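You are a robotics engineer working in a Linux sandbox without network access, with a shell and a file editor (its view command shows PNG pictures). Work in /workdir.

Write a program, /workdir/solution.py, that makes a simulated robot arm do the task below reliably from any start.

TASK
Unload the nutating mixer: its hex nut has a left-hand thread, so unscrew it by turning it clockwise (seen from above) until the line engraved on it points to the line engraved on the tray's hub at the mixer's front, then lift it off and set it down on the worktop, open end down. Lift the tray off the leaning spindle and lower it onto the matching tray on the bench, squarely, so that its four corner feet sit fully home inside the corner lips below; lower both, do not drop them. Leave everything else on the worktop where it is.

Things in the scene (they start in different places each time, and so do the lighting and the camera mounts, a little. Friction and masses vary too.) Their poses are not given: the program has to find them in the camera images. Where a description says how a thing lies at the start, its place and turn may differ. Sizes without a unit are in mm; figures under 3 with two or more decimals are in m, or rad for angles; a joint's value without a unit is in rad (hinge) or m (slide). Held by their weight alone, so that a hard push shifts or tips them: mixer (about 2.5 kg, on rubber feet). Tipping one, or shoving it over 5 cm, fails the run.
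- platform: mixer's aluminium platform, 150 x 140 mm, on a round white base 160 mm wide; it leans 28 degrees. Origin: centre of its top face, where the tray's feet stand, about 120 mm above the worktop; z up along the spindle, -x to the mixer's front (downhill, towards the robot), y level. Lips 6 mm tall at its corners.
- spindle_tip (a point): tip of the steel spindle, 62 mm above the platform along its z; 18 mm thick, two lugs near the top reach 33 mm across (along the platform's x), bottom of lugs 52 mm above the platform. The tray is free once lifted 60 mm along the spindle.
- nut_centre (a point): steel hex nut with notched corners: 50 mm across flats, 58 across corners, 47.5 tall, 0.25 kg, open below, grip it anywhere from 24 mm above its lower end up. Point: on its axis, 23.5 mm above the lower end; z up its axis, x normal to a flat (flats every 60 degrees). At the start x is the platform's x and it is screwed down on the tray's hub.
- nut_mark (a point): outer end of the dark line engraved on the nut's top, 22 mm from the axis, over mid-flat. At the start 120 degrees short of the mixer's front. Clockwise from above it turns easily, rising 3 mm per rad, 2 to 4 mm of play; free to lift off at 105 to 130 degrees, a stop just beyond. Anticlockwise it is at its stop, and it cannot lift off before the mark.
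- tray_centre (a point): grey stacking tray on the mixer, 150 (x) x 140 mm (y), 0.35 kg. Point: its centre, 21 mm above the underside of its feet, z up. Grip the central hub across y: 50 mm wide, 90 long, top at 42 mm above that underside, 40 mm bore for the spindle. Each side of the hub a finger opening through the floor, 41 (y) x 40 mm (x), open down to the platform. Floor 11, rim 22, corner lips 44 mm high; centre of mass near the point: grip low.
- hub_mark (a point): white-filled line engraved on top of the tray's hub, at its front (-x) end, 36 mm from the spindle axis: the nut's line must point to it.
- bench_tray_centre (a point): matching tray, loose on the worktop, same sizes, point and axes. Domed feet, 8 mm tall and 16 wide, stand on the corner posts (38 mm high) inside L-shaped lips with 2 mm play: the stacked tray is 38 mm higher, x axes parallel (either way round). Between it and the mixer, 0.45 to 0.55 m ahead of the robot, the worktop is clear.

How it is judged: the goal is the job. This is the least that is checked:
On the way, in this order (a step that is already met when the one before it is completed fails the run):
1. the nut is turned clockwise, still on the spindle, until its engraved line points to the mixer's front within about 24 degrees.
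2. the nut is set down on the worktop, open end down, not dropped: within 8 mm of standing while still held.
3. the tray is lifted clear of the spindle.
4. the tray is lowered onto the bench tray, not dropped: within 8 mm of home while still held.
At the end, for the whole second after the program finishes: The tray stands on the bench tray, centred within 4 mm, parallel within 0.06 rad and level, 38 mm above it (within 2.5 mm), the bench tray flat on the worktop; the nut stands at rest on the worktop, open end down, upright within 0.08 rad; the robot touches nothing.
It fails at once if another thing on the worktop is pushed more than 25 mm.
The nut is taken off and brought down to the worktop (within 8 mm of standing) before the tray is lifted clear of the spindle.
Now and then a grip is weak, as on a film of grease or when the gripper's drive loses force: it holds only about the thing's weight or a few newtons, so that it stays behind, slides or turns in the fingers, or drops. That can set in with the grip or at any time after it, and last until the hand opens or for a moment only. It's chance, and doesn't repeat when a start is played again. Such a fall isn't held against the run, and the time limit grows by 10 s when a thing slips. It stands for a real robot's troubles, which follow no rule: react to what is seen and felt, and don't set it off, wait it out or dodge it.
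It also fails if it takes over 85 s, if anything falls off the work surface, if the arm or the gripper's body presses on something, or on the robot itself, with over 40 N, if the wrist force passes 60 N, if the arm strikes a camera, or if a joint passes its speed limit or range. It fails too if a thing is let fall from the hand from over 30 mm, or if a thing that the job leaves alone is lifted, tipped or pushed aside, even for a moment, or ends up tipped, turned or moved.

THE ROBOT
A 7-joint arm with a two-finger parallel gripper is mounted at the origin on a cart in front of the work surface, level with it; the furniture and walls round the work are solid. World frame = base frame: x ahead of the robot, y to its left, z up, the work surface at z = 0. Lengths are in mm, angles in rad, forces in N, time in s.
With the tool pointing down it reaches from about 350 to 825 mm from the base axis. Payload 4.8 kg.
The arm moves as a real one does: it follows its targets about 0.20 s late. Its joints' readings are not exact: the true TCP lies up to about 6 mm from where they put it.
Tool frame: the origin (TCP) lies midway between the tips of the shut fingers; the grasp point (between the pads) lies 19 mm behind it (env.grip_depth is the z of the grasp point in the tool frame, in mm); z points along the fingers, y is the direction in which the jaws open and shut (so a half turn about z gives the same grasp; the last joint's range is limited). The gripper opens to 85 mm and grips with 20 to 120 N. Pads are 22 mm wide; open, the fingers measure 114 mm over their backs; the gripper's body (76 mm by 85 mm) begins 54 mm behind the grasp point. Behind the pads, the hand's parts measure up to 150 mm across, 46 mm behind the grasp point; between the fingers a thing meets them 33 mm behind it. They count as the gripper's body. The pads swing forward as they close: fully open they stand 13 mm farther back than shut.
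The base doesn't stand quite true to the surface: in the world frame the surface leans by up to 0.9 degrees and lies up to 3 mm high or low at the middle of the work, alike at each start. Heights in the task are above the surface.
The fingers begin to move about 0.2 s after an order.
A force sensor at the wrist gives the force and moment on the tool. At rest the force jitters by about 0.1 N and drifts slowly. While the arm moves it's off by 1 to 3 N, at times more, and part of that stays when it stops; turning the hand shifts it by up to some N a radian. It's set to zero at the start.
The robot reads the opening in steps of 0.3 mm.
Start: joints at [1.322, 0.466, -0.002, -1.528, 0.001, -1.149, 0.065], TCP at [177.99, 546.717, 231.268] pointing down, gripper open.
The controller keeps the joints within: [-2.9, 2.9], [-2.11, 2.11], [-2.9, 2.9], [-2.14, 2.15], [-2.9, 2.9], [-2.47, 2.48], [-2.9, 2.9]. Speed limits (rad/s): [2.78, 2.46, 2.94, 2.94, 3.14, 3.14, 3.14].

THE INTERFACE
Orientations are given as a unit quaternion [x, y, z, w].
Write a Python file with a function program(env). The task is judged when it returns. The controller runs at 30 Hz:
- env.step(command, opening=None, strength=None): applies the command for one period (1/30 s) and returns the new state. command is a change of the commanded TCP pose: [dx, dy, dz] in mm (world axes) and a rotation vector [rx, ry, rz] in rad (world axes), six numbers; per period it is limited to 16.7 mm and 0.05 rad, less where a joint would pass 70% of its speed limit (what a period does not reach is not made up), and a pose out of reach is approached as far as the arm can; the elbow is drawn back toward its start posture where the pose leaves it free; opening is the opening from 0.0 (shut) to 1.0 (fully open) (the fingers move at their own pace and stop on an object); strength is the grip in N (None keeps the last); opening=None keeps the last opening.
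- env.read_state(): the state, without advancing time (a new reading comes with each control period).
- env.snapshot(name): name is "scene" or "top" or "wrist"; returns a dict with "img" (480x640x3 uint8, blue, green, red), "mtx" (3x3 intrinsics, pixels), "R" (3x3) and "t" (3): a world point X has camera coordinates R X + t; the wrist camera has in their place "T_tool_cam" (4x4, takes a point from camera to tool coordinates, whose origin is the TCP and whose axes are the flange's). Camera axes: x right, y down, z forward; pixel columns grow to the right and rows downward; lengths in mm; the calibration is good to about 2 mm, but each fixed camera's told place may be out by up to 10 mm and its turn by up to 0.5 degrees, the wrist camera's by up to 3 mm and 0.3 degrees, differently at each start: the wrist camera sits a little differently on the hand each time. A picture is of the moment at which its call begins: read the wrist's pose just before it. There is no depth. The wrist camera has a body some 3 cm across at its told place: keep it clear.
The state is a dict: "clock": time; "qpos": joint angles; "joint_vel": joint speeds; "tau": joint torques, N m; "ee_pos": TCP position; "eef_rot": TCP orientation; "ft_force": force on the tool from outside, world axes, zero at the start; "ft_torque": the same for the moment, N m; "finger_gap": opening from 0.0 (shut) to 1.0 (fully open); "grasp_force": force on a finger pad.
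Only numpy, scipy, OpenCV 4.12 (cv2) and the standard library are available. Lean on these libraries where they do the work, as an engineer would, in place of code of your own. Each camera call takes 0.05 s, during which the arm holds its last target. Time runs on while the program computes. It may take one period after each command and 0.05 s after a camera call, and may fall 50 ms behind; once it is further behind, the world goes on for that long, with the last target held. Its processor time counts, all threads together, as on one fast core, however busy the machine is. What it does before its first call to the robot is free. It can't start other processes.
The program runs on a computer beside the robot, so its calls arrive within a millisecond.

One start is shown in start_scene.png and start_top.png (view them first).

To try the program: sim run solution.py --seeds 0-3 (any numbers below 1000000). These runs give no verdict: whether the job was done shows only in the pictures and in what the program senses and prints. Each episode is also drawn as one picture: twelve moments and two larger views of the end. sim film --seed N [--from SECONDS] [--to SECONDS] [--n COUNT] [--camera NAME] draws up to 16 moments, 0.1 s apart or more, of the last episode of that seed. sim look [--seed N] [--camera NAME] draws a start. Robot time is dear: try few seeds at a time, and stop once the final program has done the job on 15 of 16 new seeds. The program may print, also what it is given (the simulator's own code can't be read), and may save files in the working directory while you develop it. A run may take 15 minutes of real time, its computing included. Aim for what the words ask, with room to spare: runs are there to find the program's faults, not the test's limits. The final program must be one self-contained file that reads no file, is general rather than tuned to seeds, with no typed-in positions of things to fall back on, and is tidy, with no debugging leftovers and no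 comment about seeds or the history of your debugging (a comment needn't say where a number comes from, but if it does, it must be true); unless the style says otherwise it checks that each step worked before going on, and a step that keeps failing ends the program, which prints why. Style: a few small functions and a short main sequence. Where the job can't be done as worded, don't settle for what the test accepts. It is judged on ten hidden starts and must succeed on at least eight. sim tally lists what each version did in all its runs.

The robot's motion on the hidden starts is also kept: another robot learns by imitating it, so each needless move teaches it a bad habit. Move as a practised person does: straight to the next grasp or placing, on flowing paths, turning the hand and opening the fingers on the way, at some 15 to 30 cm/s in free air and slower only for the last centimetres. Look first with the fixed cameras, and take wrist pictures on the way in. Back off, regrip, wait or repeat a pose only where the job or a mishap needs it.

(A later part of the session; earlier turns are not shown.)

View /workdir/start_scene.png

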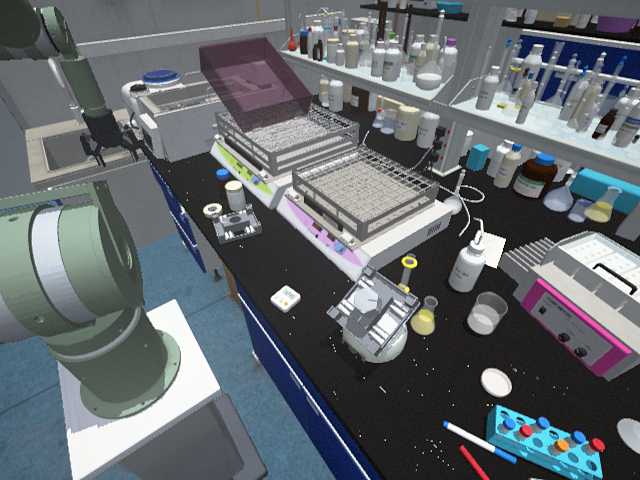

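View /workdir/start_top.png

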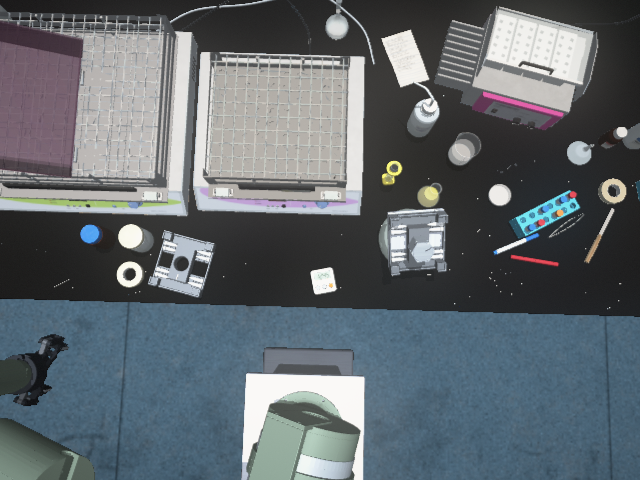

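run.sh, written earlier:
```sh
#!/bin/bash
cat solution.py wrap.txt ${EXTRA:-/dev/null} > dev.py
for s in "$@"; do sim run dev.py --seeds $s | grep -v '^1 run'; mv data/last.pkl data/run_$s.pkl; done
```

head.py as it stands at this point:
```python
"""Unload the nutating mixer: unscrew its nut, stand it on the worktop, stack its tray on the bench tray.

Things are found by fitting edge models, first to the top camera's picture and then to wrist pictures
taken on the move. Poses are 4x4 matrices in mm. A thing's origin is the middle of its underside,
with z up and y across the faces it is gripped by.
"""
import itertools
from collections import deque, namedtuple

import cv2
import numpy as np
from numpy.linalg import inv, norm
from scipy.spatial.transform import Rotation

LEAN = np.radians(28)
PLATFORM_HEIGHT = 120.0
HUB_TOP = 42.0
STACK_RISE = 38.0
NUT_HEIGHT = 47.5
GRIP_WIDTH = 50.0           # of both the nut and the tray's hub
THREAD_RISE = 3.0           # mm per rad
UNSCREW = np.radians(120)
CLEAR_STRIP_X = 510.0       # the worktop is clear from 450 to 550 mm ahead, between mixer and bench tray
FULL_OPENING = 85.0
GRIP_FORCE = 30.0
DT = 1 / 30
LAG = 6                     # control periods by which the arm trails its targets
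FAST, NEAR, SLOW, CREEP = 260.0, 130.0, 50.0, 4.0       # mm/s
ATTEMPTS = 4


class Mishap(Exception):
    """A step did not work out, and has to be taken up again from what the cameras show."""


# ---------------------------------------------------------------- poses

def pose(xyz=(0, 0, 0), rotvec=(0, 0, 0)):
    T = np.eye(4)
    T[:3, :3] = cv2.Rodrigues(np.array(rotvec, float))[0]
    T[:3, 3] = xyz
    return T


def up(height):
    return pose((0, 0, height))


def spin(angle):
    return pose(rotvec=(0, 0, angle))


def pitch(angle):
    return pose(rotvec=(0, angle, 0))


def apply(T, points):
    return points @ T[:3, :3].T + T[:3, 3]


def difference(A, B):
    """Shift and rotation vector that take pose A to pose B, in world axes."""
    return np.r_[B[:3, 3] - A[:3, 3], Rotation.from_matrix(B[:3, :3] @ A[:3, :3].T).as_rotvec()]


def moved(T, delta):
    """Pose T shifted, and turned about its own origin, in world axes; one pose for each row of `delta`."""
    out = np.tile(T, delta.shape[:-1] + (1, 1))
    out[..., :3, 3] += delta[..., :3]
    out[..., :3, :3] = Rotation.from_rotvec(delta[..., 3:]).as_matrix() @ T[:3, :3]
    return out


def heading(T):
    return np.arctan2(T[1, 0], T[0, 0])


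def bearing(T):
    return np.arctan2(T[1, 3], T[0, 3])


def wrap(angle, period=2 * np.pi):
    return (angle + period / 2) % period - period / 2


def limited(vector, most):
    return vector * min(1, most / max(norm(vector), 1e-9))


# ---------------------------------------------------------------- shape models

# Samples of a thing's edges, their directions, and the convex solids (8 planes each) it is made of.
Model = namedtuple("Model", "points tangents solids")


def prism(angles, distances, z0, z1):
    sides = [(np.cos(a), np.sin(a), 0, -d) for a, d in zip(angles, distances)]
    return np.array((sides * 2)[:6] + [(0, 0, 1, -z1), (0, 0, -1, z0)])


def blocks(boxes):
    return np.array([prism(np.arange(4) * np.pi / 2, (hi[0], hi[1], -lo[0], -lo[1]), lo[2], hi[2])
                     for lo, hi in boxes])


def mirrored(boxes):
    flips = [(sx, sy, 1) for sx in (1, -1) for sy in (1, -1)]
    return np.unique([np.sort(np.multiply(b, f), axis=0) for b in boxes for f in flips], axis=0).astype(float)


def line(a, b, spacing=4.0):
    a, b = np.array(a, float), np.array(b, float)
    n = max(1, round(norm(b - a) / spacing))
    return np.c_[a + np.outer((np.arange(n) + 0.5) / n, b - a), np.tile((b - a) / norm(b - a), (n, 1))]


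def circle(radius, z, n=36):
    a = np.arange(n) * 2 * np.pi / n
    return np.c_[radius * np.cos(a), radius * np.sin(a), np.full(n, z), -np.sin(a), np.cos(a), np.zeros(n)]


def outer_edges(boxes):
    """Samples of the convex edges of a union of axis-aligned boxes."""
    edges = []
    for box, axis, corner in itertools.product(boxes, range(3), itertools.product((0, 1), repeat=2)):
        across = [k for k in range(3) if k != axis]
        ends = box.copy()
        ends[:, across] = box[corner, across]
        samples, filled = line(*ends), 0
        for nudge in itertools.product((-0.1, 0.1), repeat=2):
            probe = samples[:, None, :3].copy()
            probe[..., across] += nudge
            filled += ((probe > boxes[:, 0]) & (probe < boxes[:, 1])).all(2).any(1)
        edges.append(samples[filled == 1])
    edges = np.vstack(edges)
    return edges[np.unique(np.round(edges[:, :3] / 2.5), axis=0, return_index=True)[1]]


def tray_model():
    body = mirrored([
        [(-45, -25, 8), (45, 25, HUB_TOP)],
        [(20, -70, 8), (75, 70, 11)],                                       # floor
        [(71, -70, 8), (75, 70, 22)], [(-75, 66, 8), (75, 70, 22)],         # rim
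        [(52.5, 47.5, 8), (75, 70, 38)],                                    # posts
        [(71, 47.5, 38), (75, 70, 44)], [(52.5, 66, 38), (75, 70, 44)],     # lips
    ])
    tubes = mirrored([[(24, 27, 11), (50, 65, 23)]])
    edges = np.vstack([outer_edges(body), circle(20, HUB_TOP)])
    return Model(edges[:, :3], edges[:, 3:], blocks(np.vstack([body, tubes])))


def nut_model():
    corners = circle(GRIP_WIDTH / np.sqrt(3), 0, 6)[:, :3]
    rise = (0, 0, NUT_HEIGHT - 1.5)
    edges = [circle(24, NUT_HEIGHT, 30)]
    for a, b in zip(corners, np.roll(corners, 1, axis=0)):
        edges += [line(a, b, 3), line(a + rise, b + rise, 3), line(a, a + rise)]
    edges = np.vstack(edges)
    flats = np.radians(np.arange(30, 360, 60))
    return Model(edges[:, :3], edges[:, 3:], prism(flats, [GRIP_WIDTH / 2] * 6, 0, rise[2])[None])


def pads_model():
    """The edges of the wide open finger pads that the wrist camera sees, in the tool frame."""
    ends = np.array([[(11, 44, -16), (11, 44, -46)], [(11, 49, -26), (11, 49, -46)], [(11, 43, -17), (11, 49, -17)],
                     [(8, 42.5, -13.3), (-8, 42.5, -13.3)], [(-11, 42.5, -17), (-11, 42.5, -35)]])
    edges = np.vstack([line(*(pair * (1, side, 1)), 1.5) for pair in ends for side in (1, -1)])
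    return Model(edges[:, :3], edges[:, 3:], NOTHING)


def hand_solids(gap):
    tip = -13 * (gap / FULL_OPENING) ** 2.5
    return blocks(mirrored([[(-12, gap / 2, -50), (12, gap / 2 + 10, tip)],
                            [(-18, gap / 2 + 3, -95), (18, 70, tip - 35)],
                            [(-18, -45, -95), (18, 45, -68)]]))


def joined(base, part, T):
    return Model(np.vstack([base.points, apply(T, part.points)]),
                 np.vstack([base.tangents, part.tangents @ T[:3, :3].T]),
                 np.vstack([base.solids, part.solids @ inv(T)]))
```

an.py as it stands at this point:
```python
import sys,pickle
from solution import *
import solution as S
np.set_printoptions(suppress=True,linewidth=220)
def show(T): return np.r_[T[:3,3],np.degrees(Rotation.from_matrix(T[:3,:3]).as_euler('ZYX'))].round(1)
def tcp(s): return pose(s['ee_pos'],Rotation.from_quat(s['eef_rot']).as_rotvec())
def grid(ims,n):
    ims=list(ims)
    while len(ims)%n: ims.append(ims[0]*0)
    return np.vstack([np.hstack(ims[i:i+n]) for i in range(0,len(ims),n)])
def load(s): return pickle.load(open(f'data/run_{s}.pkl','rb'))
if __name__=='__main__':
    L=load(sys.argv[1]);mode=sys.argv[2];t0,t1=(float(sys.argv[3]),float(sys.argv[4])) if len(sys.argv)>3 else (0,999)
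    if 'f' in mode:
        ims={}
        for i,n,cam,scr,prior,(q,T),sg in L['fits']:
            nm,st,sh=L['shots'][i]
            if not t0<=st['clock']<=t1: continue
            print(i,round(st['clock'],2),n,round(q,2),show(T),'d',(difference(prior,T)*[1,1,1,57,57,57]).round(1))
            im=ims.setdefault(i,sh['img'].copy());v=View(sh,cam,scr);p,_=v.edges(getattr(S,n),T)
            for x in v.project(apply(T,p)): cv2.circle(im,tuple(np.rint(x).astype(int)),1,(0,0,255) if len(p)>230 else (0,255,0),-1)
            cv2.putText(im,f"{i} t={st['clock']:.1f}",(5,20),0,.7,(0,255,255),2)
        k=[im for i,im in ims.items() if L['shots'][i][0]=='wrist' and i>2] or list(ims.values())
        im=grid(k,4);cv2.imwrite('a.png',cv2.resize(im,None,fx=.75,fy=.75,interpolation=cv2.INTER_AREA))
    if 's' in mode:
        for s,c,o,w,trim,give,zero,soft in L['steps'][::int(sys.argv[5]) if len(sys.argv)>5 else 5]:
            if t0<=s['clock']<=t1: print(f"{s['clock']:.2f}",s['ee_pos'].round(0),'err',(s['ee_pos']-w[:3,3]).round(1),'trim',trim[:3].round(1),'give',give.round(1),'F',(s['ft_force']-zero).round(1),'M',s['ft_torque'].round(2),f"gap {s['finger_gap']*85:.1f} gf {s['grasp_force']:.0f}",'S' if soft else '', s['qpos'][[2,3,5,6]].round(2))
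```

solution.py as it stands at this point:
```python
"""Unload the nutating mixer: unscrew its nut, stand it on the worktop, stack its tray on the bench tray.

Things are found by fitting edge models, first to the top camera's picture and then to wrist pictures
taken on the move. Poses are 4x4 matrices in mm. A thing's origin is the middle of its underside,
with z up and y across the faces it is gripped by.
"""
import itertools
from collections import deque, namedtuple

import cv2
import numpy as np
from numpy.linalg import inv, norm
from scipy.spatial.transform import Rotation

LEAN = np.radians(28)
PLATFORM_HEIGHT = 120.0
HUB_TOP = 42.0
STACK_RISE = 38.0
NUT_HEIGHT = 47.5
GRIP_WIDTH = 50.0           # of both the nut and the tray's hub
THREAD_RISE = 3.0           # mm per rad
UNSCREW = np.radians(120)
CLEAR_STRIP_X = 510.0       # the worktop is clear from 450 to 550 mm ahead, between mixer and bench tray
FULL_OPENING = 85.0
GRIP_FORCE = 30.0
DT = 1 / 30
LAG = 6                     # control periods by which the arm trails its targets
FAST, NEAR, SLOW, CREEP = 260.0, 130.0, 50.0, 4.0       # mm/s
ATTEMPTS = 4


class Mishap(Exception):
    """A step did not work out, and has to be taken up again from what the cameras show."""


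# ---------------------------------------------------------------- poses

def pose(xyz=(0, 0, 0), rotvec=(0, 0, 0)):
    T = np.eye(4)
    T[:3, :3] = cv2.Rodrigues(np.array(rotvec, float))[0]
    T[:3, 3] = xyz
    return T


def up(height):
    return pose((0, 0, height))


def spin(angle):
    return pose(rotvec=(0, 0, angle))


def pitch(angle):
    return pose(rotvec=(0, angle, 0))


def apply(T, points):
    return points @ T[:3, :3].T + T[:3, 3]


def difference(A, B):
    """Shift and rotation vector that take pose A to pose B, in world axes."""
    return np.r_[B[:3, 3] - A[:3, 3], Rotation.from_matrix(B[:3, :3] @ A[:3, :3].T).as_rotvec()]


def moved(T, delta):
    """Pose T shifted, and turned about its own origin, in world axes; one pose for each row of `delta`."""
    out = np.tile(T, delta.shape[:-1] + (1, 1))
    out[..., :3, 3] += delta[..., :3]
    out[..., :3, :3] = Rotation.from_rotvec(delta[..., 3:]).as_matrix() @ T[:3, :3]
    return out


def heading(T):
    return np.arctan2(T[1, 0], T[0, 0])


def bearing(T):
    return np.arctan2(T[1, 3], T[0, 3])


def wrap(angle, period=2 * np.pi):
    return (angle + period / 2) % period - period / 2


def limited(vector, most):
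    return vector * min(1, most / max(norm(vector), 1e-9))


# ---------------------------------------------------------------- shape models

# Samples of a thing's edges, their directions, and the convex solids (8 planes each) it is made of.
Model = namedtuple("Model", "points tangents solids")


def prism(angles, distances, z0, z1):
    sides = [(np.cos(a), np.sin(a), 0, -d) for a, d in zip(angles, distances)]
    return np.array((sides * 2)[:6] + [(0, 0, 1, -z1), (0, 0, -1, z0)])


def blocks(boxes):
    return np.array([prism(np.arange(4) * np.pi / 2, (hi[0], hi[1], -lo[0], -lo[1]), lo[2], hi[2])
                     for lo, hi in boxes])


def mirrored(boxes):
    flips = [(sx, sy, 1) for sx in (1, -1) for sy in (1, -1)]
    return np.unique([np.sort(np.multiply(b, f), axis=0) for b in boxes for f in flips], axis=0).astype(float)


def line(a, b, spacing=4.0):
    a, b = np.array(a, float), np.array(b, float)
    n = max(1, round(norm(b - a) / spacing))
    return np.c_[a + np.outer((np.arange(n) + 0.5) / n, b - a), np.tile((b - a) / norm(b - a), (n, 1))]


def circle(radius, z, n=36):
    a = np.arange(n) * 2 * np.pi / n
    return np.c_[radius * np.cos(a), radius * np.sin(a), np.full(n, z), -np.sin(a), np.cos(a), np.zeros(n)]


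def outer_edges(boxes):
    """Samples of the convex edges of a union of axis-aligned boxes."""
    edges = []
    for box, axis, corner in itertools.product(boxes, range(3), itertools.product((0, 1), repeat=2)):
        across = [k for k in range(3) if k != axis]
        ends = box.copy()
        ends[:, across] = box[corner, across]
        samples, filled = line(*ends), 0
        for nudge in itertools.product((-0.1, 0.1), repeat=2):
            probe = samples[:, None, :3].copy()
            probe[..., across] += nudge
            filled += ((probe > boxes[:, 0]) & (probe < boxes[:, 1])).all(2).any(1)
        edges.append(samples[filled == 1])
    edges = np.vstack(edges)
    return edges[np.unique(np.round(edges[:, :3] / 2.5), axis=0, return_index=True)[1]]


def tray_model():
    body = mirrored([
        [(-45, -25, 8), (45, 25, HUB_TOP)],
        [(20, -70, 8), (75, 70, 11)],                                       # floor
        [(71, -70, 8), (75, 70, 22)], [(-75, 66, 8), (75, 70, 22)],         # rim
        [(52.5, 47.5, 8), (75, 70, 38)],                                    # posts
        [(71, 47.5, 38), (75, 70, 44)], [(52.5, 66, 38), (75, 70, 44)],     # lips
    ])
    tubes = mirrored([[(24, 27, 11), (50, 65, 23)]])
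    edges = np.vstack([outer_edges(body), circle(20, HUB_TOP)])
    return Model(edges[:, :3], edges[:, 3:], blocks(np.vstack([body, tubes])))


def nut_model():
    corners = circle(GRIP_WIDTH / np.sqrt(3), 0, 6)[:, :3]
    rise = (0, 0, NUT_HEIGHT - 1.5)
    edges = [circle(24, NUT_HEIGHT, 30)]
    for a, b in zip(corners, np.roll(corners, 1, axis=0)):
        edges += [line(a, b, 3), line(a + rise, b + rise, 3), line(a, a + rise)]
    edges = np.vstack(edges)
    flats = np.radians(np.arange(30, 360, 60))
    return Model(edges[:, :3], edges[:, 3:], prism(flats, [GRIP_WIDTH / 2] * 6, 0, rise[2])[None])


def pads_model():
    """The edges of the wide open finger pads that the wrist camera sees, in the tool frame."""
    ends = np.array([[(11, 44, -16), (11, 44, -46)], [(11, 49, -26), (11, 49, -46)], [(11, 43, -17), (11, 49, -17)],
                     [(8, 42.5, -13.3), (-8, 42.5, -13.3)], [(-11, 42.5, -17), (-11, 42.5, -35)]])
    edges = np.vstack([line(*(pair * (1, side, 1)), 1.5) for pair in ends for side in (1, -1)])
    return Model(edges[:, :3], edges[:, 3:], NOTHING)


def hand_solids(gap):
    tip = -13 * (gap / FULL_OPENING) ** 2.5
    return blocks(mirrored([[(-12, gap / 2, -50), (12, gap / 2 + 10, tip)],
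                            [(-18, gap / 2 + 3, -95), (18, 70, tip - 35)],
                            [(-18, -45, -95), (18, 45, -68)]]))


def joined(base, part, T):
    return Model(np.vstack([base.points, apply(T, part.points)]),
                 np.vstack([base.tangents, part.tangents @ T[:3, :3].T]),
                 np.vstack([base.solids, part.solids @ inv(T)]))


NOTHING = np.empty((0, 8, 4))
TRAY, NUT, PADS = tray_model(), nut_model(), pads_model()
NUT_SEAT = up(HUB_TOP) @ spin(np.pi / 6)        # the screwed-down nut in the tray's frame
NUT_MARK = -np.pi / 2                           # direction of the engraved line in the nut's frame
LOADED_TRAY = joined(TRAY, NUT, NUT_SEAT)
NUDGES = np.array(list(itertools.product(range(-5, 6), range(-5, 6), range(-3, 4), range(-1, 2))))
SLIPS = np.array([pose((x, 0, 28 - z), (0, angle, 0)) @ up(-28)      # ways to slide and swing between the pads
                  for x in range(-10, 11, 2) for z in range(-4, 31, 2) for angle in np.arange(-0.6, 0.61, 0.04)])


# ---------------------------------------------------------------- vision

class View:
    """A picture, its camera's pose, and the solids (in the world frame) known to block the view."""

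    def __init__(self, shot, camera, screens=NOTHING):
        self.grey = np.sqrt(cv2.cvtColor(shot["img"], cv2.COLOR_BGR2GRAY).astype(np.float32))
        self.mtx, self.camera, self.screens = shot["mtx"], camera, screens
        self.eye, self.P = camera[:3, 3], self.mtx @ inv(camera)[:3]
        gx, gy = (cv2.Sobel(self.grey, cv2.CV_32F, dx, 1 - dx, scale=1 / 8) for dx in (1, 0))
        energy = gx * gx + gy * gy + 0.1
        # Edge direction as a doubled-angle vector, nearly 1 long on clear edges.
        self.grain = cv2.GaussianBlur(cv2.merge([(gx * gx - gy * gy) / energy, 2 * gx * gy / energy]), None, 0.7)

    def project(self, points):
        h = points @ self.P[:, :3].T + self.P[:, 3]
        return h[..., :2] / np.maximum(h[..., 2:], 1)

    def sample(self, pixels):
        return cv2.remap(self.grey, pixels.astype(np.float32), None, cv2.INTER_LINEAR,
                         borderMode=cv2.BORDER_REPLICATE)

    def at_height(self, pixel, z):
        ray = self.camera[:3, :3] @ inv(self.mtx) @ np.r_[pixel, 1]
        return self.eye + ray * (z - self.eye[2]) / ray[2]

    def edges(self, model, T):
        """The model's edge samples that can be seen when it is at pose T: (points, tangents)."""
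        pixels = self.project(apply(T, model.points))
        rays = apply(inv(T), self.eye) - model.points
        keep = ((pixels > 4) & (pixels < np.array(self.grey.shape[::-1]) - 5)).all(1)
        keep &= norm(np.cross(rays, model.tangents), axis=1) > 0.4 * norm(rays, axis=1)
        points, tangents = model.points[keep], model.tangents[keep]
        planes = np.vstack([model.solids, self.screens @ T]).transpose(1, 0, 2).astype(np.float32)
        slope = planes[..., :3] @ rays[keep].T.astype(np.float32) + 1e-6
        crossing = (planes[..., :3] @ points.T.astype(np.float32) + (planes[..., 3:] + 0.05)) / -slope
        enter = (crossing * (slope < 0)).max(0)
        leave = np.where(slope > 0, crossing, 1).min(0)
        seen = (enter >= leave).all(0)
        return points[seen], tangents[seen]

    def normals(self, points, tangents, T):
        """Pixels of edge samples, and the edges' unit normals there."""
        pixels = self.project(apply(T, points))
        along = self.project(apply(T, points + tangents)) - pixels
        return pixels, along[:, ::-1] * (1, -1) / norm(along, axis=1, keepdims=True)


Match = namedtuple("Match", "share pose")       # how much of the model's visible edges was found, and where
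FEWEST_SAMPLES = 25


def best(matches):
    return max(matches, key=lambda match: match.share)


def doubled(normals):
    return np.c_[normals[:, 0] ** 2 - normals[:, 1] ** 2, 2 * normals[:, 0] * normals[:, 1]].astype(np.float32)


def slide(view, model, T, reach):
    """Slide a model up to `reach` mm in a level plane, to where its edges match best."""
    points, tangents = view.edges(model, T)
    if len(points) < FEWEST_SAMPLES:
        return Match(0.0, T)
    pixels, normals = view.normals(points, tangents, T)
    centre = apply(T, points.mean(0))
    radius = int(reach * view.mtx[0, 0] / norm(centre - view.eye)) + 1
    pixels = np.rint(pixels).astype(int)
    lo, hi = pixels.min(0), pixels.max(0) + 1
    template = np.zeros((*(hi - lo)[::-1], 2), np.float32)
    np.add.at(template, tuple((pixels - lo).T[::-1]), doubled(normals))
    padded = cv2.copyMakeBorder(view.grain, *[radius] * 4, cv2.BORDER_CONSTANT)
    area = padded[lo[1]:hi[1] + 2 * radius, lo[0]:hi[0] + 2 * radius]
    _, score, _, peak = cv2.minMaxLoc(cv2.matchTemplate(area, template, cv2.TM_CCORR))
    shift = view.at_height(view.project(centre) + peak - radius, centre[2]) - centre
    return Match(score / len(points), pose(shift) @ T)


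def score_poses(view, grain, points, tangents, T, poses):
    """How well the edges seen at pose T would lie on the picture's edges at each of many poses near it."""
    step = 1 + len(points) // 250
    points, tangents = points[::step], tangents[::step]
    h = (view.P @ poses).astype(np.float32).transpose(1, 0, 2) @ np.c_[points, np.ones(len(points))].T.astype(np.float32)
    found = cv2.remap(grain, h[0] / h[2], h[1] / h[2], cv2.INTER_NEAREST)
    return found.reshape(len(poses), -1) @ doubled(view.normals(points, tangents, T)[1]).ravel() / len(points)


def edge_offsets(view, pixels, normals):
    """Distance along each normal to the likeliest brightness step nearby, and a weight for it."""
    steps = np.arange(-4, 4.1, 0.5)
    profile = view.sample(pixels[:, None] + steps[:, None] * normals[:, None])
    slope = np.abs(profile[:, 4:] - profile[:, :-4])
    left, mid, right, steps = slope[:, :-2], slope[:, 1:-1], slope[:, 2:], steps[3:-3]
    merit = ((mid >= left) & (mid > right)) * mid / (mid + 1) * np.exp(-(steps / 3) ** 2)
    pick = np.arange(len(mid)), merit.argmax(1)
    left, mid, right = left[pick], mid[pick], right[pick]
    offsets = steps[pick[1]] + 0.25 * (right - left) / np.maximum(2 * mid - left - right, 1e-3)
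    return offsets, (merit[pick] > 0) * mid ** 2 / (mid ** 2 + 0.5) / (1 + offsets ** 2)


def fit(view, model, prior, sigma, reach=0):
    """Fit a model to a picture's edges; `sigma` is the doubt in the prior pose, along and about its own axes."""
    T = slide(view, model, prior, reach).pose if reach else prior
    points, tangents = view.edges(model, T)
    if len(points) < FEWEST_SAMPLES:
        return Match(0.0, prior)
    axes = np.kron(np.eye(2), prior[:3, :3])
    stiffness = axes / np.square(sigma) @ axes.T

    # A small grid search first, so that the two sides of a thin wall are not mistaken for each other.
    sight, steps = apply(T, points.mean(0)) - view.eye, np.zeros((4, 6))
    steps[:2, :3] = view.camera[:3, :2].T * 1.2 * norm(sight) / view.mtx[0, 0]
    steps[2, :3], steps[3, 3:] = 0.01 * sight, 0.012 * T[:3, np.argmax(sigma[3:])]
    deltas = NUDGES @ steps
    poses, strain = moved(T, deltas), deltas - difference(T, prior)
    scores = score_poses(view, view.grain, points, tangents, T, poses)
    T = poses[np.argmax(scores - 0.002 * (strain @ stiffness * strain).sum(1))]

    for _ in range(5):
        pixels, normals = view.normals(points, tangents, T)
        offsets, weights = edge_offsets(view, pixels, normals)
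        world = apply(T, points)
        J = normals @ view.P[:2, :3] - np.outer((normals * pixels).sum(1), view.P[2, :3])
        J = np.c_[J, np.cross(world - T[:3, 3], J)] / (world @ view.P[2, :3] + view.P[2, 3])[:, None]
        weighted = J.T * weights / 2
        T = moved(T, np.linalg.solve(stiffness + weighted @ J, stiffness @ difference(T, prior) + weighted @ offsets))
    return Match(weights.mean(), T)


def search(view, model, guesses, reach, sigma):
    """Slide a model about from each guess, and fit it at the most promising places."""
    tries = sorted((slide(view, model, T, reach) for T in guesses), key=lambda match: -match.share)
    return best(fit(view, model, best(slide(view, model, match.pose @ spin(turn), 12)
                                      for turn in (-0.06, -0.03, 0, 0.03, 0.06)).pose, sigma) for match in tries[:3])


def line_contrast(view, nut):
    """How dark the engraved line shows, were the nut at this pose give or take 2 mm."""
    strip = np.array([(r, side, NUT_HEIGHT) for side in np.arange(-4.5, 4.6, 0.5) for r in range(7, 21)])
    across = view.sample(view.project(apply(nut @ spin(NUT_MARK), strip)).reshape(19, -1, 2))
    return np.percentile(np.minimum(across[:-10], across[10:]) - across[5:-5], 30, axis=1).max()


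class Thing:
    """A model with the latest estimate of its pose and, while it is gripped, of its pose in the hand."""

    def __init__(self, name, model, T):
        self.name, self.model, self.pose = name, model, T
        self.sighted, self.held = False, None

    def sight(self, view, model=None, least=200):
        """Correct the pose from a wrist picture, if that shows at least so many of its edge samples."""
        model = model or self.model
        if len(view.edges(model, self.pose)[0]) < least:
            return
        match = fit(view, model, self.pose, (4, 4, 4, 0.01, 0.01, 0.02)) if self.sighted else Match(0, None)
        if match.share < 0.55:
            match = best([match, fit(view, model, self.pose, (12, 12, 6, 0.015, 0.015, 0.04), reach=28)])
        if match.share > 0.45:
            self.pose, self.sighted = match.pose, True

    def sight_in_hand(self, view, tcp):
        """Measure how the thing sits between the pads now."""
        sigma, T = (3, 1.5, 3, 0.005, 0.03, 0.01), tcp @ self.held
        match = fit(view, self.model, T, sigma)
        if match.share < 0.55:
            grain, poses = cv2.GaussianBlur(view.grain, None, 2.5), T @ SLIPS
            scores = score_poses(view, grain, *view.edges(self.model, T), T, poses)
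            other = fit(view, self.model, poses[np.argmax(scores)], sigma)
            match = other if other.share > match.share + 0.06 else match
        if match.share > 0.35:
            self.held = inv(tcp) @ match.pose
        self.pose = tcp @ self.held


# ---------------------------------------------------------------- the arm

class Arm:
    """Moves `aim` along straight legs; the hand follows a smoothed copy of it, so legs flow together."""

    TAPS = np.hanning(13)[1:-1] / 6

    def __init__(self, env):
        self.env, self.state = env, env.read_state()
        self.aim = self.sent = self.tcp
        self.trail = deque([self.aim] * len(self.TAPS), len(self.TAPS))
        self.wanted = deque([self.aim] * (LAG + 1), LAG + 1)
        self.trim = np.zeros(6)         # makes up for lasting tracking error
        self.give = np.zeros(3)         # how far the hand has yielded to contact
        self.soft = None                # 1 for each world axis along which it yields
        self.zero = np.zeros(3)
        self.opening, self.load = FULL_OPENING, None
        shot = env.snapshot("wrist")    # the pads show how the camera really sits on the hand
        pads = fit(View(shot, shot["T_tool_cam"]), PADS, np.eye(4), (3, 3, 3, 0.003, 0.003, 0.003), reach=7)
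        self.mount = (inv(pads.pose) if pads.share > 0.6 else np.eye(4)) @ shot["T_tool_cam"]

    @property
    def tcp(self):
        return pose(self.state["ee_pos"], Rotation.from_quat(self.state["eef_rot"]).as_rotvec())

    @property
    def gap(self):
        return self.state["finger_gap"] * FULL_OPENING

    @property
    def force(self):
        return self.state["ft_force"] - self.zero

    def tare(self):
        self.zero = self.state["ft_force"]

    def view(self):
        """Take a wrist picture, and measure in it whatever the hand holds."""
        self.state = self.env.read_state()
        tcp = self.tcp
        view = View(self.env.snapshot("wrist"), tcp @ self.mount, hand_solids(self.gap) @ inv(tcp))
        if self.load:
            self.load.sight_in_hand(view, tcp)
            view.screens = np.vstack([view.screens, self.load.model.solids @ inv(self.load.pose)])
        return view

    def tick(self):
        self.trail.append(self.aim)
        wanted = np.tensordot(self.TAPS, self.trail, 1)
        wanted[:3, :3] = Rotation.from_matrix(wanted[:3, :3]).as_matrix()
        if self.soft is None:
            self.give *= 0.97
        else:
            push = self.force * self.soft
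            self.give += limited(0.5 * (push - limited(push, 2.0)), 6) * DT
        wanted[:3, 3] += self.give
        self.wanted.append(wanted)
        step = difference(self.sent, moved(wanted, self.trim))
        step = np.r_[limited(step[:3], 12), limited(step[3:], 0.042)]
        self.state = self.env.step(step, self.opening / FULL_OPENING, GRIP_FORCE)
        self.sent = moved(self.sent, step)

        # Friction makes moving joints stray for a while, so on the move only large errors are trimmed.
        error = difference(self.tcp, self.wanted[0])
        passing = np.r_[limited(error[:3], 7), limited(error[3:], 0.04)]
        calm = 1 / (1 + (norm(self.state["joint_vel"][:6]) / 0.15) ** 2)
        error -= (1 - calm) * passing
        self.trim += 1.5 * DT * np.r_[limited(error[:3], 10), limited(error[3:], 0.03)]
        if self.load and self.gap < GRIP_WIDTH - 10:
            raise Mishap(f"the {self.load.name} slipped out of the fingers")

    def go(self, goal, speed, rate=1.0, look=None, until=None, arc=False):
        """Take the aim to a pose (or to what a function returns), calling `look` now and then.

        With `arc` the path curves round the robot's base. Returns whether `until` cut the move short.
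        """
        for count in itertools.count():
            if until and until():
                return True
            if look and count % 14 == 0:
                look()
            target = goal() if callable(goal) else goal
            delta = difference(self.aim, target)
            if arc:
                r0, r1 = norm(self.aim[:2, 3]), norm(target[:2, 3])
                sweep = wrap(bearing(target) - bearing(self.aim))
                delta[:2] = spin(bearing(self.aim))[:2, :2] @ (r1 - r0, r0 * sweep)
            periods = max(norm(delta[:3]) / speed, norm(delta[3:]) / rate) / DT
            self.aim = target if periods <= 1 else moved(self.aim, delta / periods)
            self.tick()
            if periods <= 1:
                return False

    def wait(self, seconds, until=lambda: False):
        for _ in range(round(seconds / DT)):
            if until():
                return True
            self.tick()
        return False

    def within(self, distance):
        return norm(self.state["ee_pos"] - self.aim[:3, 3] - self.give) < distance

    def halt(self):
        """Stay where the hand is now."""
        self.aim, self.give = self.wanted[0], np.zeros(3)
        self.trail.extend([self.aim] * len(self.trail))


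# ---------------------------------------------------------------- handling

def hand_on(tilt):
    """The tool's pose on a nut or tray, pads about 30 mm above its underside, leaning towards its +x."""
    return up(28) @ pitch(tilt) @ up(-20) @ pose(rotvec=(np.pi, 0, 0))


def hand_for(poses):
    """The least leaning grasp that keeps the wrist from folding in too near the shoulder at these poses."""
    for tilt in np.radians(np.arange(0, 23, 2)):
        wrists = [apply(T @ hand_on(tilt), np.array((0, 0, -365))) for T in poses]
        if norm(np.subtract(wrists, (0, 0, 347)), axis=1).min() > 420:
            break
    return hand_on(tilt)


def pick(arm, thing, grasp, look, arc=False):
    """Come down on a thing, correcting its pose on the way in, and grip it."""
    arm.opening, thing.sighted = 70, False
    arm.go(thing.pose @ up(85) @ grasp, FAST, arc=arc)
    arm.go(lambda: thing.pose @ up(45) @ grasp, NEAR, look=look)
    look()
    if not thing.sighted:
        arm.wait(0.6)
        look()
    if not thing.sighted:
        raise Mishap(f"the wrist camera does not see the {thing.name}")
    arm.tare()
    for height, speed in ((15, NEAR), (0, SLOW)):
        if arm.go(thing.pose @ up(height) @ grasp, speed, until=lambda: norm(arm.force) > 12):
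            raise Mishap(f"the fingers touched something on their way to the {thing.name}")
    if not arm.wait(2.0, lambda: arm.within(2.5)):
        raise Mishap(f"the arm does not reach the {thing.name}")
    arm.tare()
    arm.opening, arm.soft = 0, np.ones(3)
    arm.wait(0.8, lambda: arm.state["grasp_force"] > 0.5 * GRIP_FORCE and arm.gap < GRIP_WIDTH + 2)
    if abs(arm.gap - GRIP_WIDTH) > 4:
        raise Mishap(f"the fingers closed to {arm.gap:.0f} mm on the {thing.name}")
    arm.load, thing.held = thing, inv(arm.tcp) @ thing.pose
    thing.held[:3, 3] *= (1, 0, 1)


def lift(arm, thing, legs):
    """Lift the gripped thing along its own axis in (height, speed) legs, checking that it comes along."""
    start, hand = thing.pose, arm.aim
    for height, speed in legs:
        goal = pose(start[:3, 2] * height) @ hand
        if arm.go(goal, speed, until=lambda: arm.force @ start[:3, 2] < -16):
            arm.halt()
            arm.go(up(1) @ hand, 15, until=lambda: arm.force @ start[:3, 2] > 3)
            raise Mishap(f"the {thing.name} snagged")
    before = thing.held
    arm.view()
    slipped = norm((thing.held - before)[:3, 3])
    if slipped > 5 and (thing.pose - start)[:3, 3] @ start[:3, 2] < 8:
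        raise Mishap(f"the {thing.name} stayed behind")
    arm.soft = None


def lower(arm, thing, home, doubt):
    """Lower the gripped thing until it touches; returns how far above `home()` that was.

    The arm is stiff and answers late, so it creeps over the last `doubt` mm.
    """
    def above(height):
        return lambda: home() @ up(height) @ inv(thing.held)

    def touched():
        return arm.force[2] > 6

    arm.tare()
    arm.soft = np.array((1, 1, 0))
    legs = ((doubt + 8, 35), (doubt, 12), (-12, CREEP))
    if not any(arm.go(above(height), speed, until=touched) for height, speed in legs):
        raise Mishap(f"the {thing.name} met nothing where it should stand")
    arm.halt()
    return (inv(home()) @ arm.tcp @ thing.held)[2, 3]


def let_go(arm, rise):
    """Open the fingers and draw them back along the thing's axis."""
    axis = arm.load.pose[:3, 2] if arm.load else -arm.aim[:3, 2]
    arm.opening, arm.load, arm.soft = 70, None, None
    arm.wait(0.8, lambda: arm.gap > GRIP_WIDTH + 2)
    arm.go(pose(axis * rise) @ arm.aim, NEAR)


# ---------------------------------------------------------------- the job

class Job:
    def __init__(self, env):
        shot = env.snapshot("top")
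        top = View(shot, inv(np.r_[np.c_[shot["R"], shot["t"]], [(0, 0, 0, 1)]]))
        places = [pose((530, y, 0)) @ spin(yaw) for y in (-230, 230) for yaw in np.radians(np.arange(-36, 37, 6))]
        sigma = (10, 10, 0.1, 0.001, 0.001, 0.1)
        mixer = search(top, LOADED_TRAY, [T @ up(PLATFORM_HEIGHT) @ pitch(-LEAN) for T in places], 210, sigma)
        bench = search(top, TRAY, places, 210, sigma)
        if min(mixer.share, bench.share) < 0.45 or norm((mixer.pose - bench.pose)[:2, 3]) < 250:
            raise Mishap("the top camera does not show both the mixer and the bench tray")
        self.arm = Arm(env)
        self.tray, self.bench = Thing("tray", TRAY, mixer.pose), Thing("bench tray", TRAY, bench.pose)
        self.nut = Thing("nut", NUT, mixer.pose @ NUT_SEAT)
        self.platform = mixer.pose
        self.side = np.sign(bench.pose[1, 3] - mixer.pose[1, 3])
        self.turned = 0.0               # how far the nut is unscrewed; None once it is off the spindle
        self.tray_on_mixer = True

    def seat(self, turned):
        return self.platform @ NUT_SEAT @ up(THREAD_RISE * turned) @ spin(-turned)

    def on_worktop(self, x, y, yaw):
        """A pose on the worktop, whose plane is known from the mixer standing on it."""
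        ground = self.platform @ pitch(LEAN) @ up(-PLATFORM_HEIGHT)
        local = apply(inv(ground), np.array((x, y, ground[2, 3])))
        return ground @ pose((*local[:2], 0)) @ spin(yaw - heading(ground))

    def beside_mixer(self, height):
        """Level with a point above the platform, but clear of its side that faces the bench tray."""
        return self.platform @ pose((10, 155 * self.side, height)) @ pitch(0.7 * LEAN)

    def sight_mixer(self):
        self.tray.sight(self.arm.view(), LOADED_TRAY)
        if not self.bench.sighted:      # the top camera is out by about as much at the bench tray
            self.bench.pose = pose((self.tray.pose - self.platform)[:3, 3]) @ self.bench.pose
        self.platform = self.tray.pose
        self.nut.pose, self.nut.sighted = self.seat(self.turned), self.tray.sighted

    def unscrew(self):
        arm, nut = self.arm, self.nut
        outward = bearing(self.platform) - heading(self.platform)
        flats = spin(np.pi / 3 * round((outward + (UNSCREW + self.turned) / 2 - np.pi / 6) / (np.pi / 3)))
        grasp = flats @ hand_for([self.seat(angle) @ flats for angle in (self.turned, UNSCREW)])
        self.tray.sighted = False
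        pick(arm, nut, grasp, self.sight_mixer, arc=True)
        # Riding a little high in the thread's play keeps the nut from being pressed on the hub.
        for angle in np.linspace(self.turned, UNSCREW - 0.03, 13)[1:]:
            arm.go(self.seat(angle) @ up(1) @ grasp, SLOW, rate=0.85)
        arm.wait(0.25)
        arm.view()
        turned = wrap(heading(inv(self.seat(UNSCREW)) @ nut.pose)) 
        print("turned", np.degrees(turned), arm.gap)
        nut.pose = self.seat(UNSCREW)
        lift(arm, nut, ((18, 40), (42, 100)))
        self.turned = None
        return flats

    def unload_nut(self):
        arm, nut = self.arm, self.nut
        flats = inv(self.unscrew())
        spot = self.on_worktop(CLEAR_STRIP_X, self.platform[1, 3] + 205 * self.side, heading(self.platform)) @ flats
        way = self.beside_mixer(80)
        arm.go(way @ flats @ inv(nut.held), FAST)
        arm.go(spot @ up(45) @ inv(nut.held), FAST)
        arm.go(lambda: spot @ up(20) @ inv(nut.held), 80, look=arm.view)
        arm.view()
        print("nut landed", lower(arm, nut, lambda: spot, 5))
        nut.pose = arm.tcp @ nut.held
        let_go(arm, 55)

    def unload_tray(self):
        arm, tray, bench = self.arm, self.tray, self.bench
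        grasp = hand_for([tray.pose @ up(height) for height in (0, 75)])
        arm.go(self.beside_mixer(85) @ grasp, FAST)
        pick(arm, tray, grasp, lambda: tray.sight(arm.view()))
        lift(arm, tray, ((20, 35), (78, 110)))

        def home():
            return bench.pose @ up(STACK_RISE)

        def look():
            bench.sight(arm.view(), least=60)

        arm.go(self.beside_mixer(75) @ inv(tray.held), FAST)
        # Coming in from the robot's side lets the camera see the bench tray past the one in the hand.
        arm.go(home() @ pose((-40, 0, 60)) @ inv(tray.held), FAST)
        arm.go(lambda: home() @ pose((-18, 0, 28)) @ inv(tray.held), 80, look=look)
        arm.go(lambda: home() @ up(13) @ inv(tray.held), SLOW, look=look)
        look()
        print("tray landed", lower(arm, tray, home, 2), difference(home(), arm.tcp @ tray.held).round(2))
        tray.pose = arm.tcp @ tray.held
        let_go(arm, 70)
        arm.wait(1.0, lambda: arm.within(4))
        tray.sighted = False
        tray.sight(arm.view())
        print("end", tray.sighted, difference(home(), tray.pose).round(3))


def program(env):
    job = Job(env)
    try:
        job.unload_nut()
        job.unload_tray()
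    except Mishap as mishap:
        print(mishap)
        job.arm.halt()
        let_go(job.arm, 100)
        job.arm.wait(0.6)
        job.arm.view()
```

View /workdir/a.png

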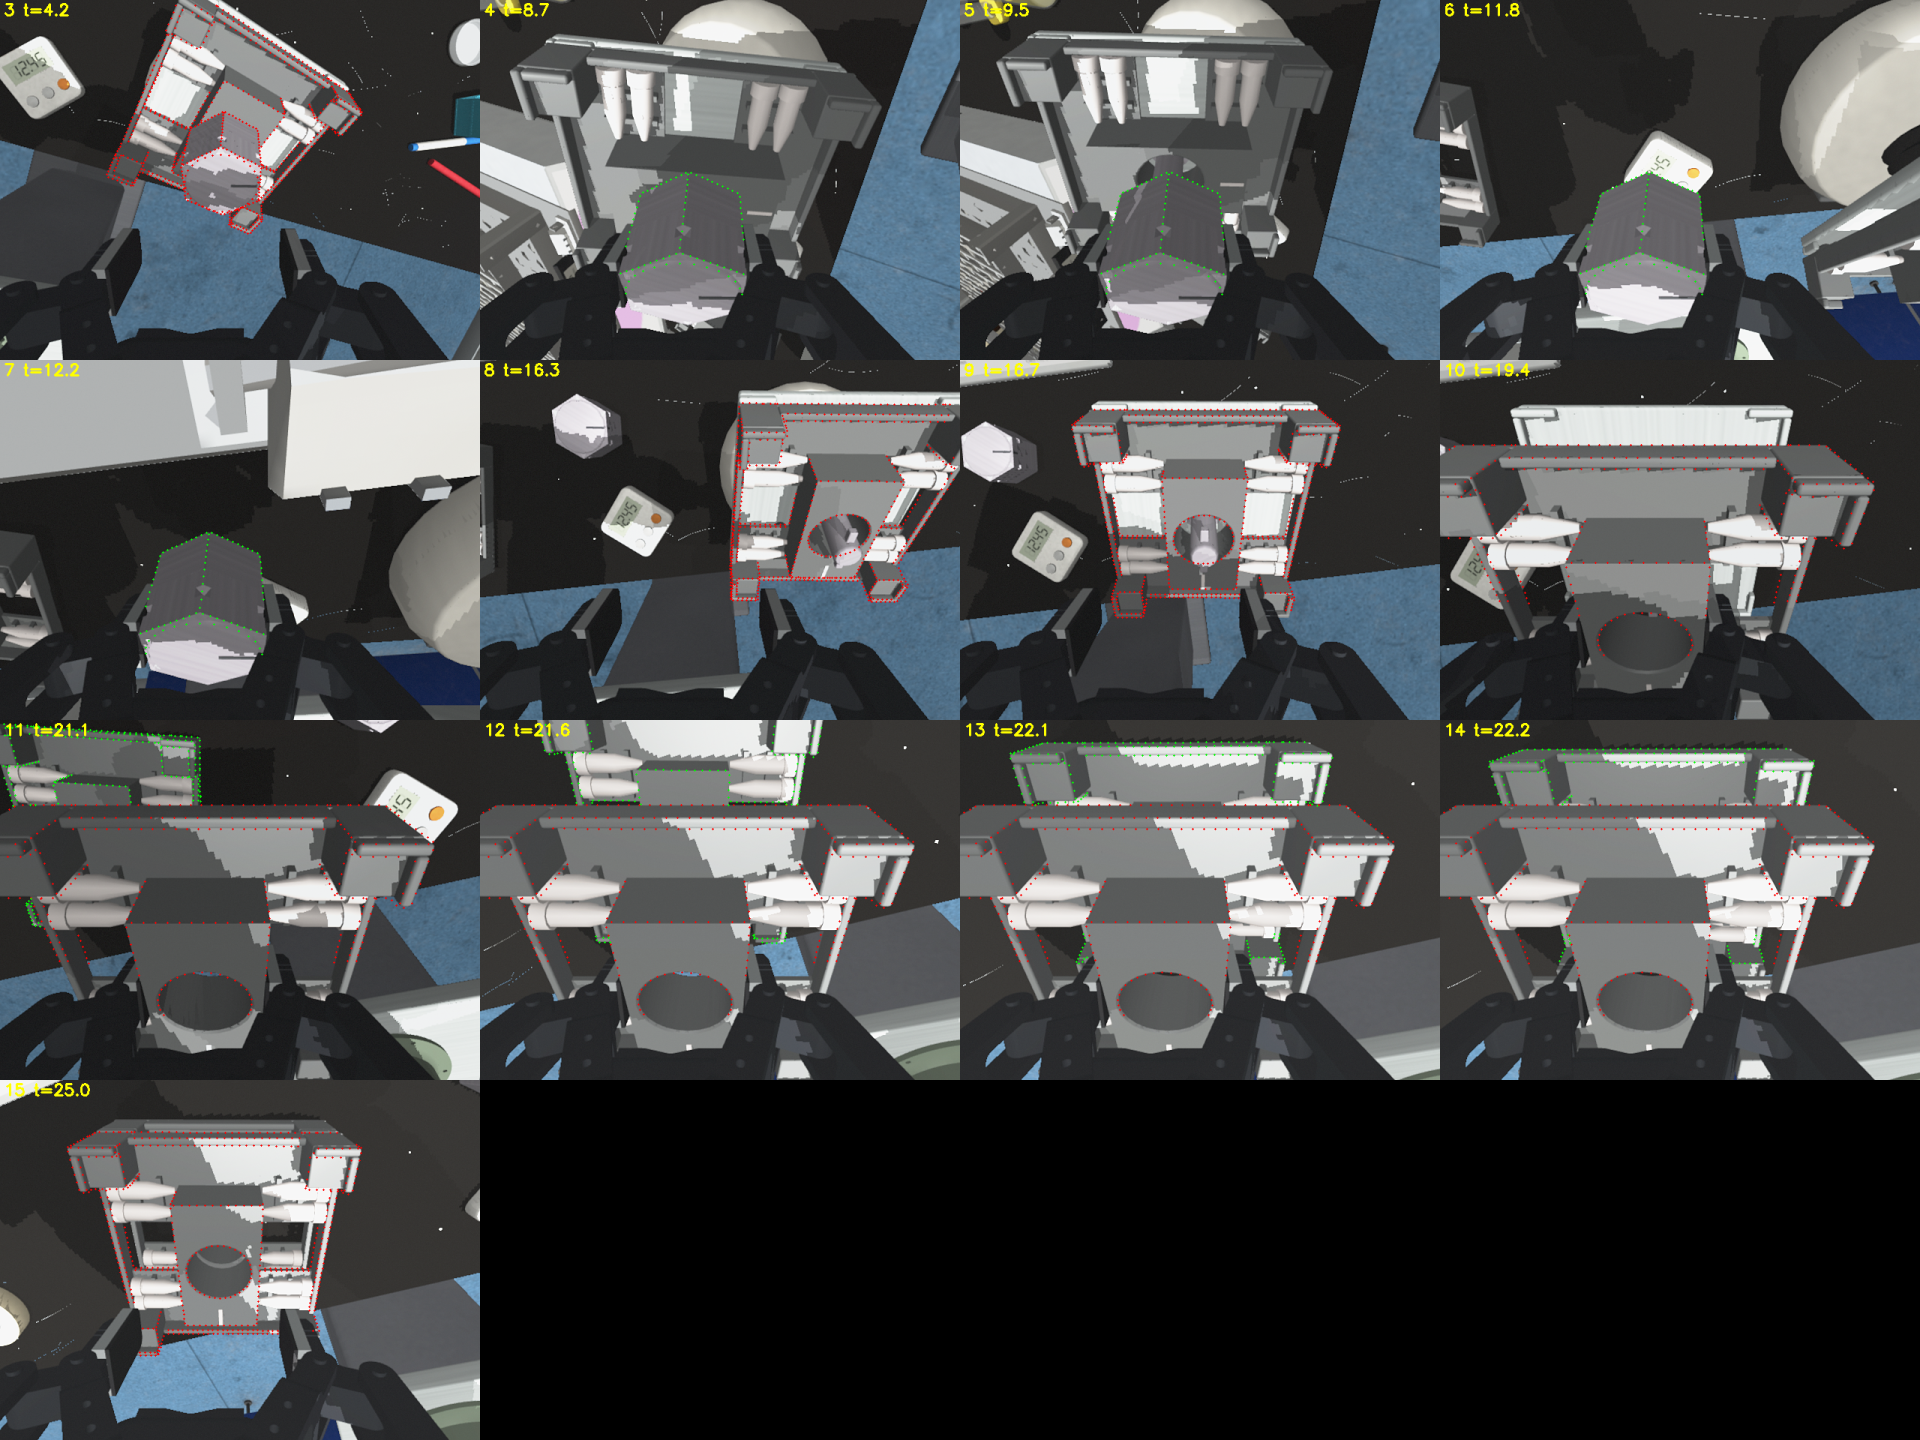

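```bash
cd /workdir; python3 - <<'E'
s=open('tail.py').read()
s=s.replace("limited(push, 2.0)), 6)","limited(push, 2.0)), 4)")
s=s.replace("""        if self.load and self.gap < GRIP_WIDTH - 10:
            raise Mishap(f"the {self.load.name} slipped out of the fingers")""","""        if self.load and self.gap < GRIP_WIDTH - 10:
            raise Mishap(f"the {self.load.name} slipped out of the fingers")""")
a=s.index('def lower(')
s=s[:a]+'''def carry(arm, thing, via, goal):
    """Take the gripped thing to a pose by way of a point, turning it as it goes."""
    here = arm.aim @ thing.held
    way = moved(here, 0.55 * difference(here, goal))
    way[:3, 3] = via[:3, 3]
    for T in (way, goal):
        arm.go(T @ inv(thing.held), FAST, rate=1.1)


'''+s[a:s.index('# ---------------------------------------------------------------- the job')]+'''# ---------------------------------------------------------------- the job

class Job:
    def __init__(self, env):
        shot = env.snapshot("top")
        top = View(shot, inv(np.r_[np.c_[shot["R"], shot["t"]], [(0, 0, 0, 1)]]))
        places = [pose((530, y, 0)) @ spin(yaw) for y in (-230, 230) for yaw in np.radians(np.arange(-36, 37, 6))]
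        sigma, stand = (10, 10, 0.1, 0.001, 0.001, 0.1), up(PLATFORM_HEIGHT) @ pitch(-LEAN)
        mixer = search(top, placed(LOADED_TRAY, stand), places, 210, sigma)
        bench = search(top, TRAY, places, 210, sigma)
        if min(mixer.share, bench.share) < 0.45 or norm((mixer.pose - bench.pose)[:2, 3]) < 250:
            raise Mishap("the top camera does not show both the mixer and the bench tray")
        self.arm = Arm(env)
        self.platform = mixer.pose @ stand
        self.tray, self.bench = Thing("tray", TRAY, self.platform), Thing("bench tray", TRAY, bench.pose)
        self.nut = Thing("nut", NUT, self.seat(0))
        self.side = np.sign(bench.pose[1, 3] - mixer.pose[1, 3])
        self.turned = 0.0               # how far the nut is unscrewed; None once it is off the spindle
        self.tray_on_mixer = True

    def seat(self, turned):
        return self.platform @ NUT_SEAT @ up(THREAD_RISE * turned) @ spin(-turned)

    def on_worktop(self, x, y, yaw):
        """A pose on the worktop, whose plane is known from the mixer standing on it."""
        ground = self.platform @ pitch(LEAN) @ up(-PLATFORM_HEIGHT)
        local = apply(inv(ground), np.array((x, y, ground[2, 3])))
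        return ground @ pose((*local[:2], 0)) @ spin(yaw - heading(ground))

    def beside_mixer(self, height):
        """Level with a point above the platform, but clear of its side that faces the bench tray."""
        return self.platform @ pose((10, 155 * self.side, height)) @ pitch(0.7 * LEAN)

    def sight_mixer(self, flats):
        self.tray.sight(self.arm.view(), LOADED_TRAY)
        if not self.bench.sighted:      # the top camera is out by about as much at the bench tray
            self.bench.pose = pose((self.tray.pose - self.platform)[:3, 3]) @ self.bench.pose
        self.platform = self.tray.pose
        self.nut.pose, self.nut.sighted = self.seat(self.turned) @ flats, self.tray.sighted

    def unscrew(self):
        arm, nut = self.arm, self.nut
        # Of the three pairs of flats, take the one that has the hand facing away from the robot in mid-turn.
        outward = bearing(self.platform) - heading(self.platform)
        flats = spin(np.pi / 3 * round((outward + (UNSCREW + self.turned) / 2 - np.pi / 6) / (np.pi / 3)))
        grasp = hand_for([self.seat(angle) @ flats for angle in (self.turned, UNSCREW)])
        nut.pose, self.tray.sighted = self.seat(self.turned) @ flats, False
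        pick(arm, nut, grasp, lambda: self.sight_mixer(flats), arc=True)
        # Riding a little high in the thread's play keeps the nut from being pressed on the hub.
        for angle in np.linspace(self.turned, UNSCREW - 0.03, 13)[1:]:
            if arm.go(self.seat(angle) @ flats @ up(0.7) @ grasp, SLOW, rate=0.85, until=lambda: arm.gap > GRIP_WIDTH + 3):
                raise Mishap("the nut turned in the fingers")
        arm.wait(0.25)
        view = arm.view()
        print("line", np.round([line_contrast(view, nut.pose @ inv(flats) @ spin(k * np.pi / 3)) for k in range(6)], 1))
        nut.pose = self.seat(UNSCREW) @ flats
        lift(arm, nut, ((18, 40), (42, 100)))
        self.turned = None

    def unload_nut(self):
        arm, nut = self.arm, self.nut
        self.unscrew()
        spot = self.on_worktop(CLEAR_STRIP_X, self.platform[1, 3] + 205 * self.side, heading(self.platform))
        carry(arm, nut, self.beside_mixer(80), spot @ up(45))
        arm.go(lambda: spot @ up(20) @ inv(nut.held), 80, look=arm.view)
        arm.view()
        print("nut landed", lower(arm, nut, lambda: spot, 5))
        nut.pose = arm.tcp @ nut.held
        let_go(arm, 55)

    def unload_tray(self):
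        arm, tray, bench = self.arm, self.tray, self.bench
        grasp = hand_for([tray.pose @ up(height) for height in (0, 75)])
        arm.go(self.beside_mixer(85) @ grasp, FAST)
        pick(arm, tray, grasp, lambda: tray.sight(arm.view()))
        lift(arm, tray, ((20, 35), (78, 110)))

        def home():
            return bench.pose @ up(STACK_RISE)

        def look():
            bench.sight(arm.view(), least=60)

        # Coming in from the robot's side lets the camera see the bench tray past the one in the hand.
        carry(arm, tray, self.beside_mixer(75), home() @ pose((-40, 0, 60)))
        arm.go(lambda: home() @ pose((-18, 0, 28)) @ inv(tray.held), 80, look=look)
        arm.go(lambda: home() @ up(13) @ inv(tray.held), SLOW, look=look)
        look()
        print("tray landed", lower(arm, tray, home, 2), difference(home(), arm.tcp @ tray.held).round(2))
        tray.pose = arm.tcp @ tray.held
        let_go(arm, 70)
        arm.wait(1.0, lambda: arm.within(4))
        tray.sighted = False
        tray.sight(arm.view())
        print("end", tray.sighted, difference(home(), tray.pose).round(3))


def program(env):
    job = Job(env)
    try:
        job.unload_nut()
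        job.unload_tray()
    except Mishap as mishap:
        print(mishap, job.arm.state["clock"])
        job.arm.halt()
        let_go(job.arm, 100)
        job.arm.wait(0.6)
        job.arm.view()
'''
s=s.replace("LOADED_TRAY = joined(TRAY, NUT, NUT_SEAT)","LOADED_TRAY = Model(*map(np.vstack, zip(TRAY, placed(NUT, NUT_SEAT))))")
open('tail.py','w').write(s)
h=open('head.py').read();a=h.index('def joined')
h=h[:a]+'''def placed(model, T):
    return Model(apply(T, model.points), model.tangents @ T[:3, :3].T, model.solids @ inv(T))


'''
open('head.py','w').write(h)
s=open('an.py').read().replace("if not t0<=st['clock']<=t1: continue","if not t0<=st['clock']<=t1 or n=='?': continue");open('an.py','w').write(s)
E
./run.sh 6 7 9 14 0 11
```

```text
seed 6: ran (20.55 s, 0.23 s of it while the program computed)
  peaks (forces smoothed over 0.04 s; joint_speed as a share of its limit): {'wrist_N': 48.07, 'joint_speed': 0.37}
  printed:
    line [ 3.8 -0.  -0.2 -0.  -0.  -0.1]
    nut landed 0.10797328431460862
    the tray snagged 17.5667
seed 6 drawn, picture: /workdir/pics/film_23_6.png
seed 7: ran (26.47 s, 0.18 s of it while the program computed)
  peaks (forces smoothed over 0.04 s; joint_speed as a share of its limit): {'wrist_N': 24.62, 'joint_speed': 0.4}
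  printed:
    line [ 2.5 -0.3 -0.2 -0.  -0.  -0.1]
    nut landed 1.9408007164439498
    tray landed 0.6144097866694782 [-0.45  0.48  0.61  0.    0.    0.  ]
    end True [-0.994  0.474 -0.163 -0.002  0.02   0.001]
seed 7 drawn, picture: /workdir/pics/film_24_7.png
seed 9: ran (26.51 s, 0.19 s of it while the program computed)
  peaks (forces smoothed over 0.04 s; joint_speed as a share of its limit): {'wrist_N': 36.96, 'joint_speed': 0.4}
  printed:
    line [ 2.9 -0.1 -0.  -0.1 -0.  -0.1]
    nut landed 0.7907646128682906
    tray landed 6.081231933570749 [ 0.87  0.21  6.08  0.   -0.   -0.  ]
    end False [ 8.740e-01  2.060e-01  6.082e+00  2.000e-03 -5.000e-03 -1.000e-03]
seed 9 drawn, picture: /workdir/pics/film_25_9.png
seed 14: ran (26.92 s, 0.23 s of it while the program computed)
  peaks (forces smoothed over 0.04 s; joint_speed as a share of its limit): {'wrist_N': 32.27, 'joint_speed': 0.39}
  printed:
    line [ 2.6 -0.  -0.1 -0.  -0.  -0. ]
    nut landed 1.1962617348565612
    tray landed -0.20477065520044047 [-0.24  0.32 -0.2  -0.   -0.    0.  ]
    end True [-0.388  0.677 -0.122  0.004  0.004  0.001]
seed 14 drawn, picture: /workdir/pics/film_26_14.png
seed 0: ran (24.34 s, 0.17 s of it while the program computed)
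  peaks (forces smoothed over 0.04 s; joint_speed as a share of its limit): {'wrist_N': 44.57, 'joint_speed': 0.52}
  printed:
    line [ 2.9 -0.  -0.1 -0.1 -0.  -0. ]
    nut landed 0.20405035812530592
    tray landed -0.17724288126716203 [-1.23  0.13 -0.16  0.    0.   -0.  ]
    end True [-0.975  0.527 -0.058  0.003  0.003  0.002]
seed 0 drawn, picture: /workdir/pics/film_27_0.png
seed 11: ran (24.6 s, 0.23 s of it while the program computed)
  peaks (forces smoothed over 0.04 s; joint_speed as a share of its limit): {'wrist_N': 32.12, 'joint_speed': 0.45}
  printed:
    line [ 3.9 -0.  -0.  -0.1 -0.  -0.1]
    nut landed -0.247807721646101
    tray landed 1.2074190808312677 [-1.08  0.43  1.23  0.    0.   -0.  ]
    end True [-0.794  0.722  0.936  0.004  0.002  0.001]
seed 11 drawn, picture: /workdir/pics/film_28_11.png
```

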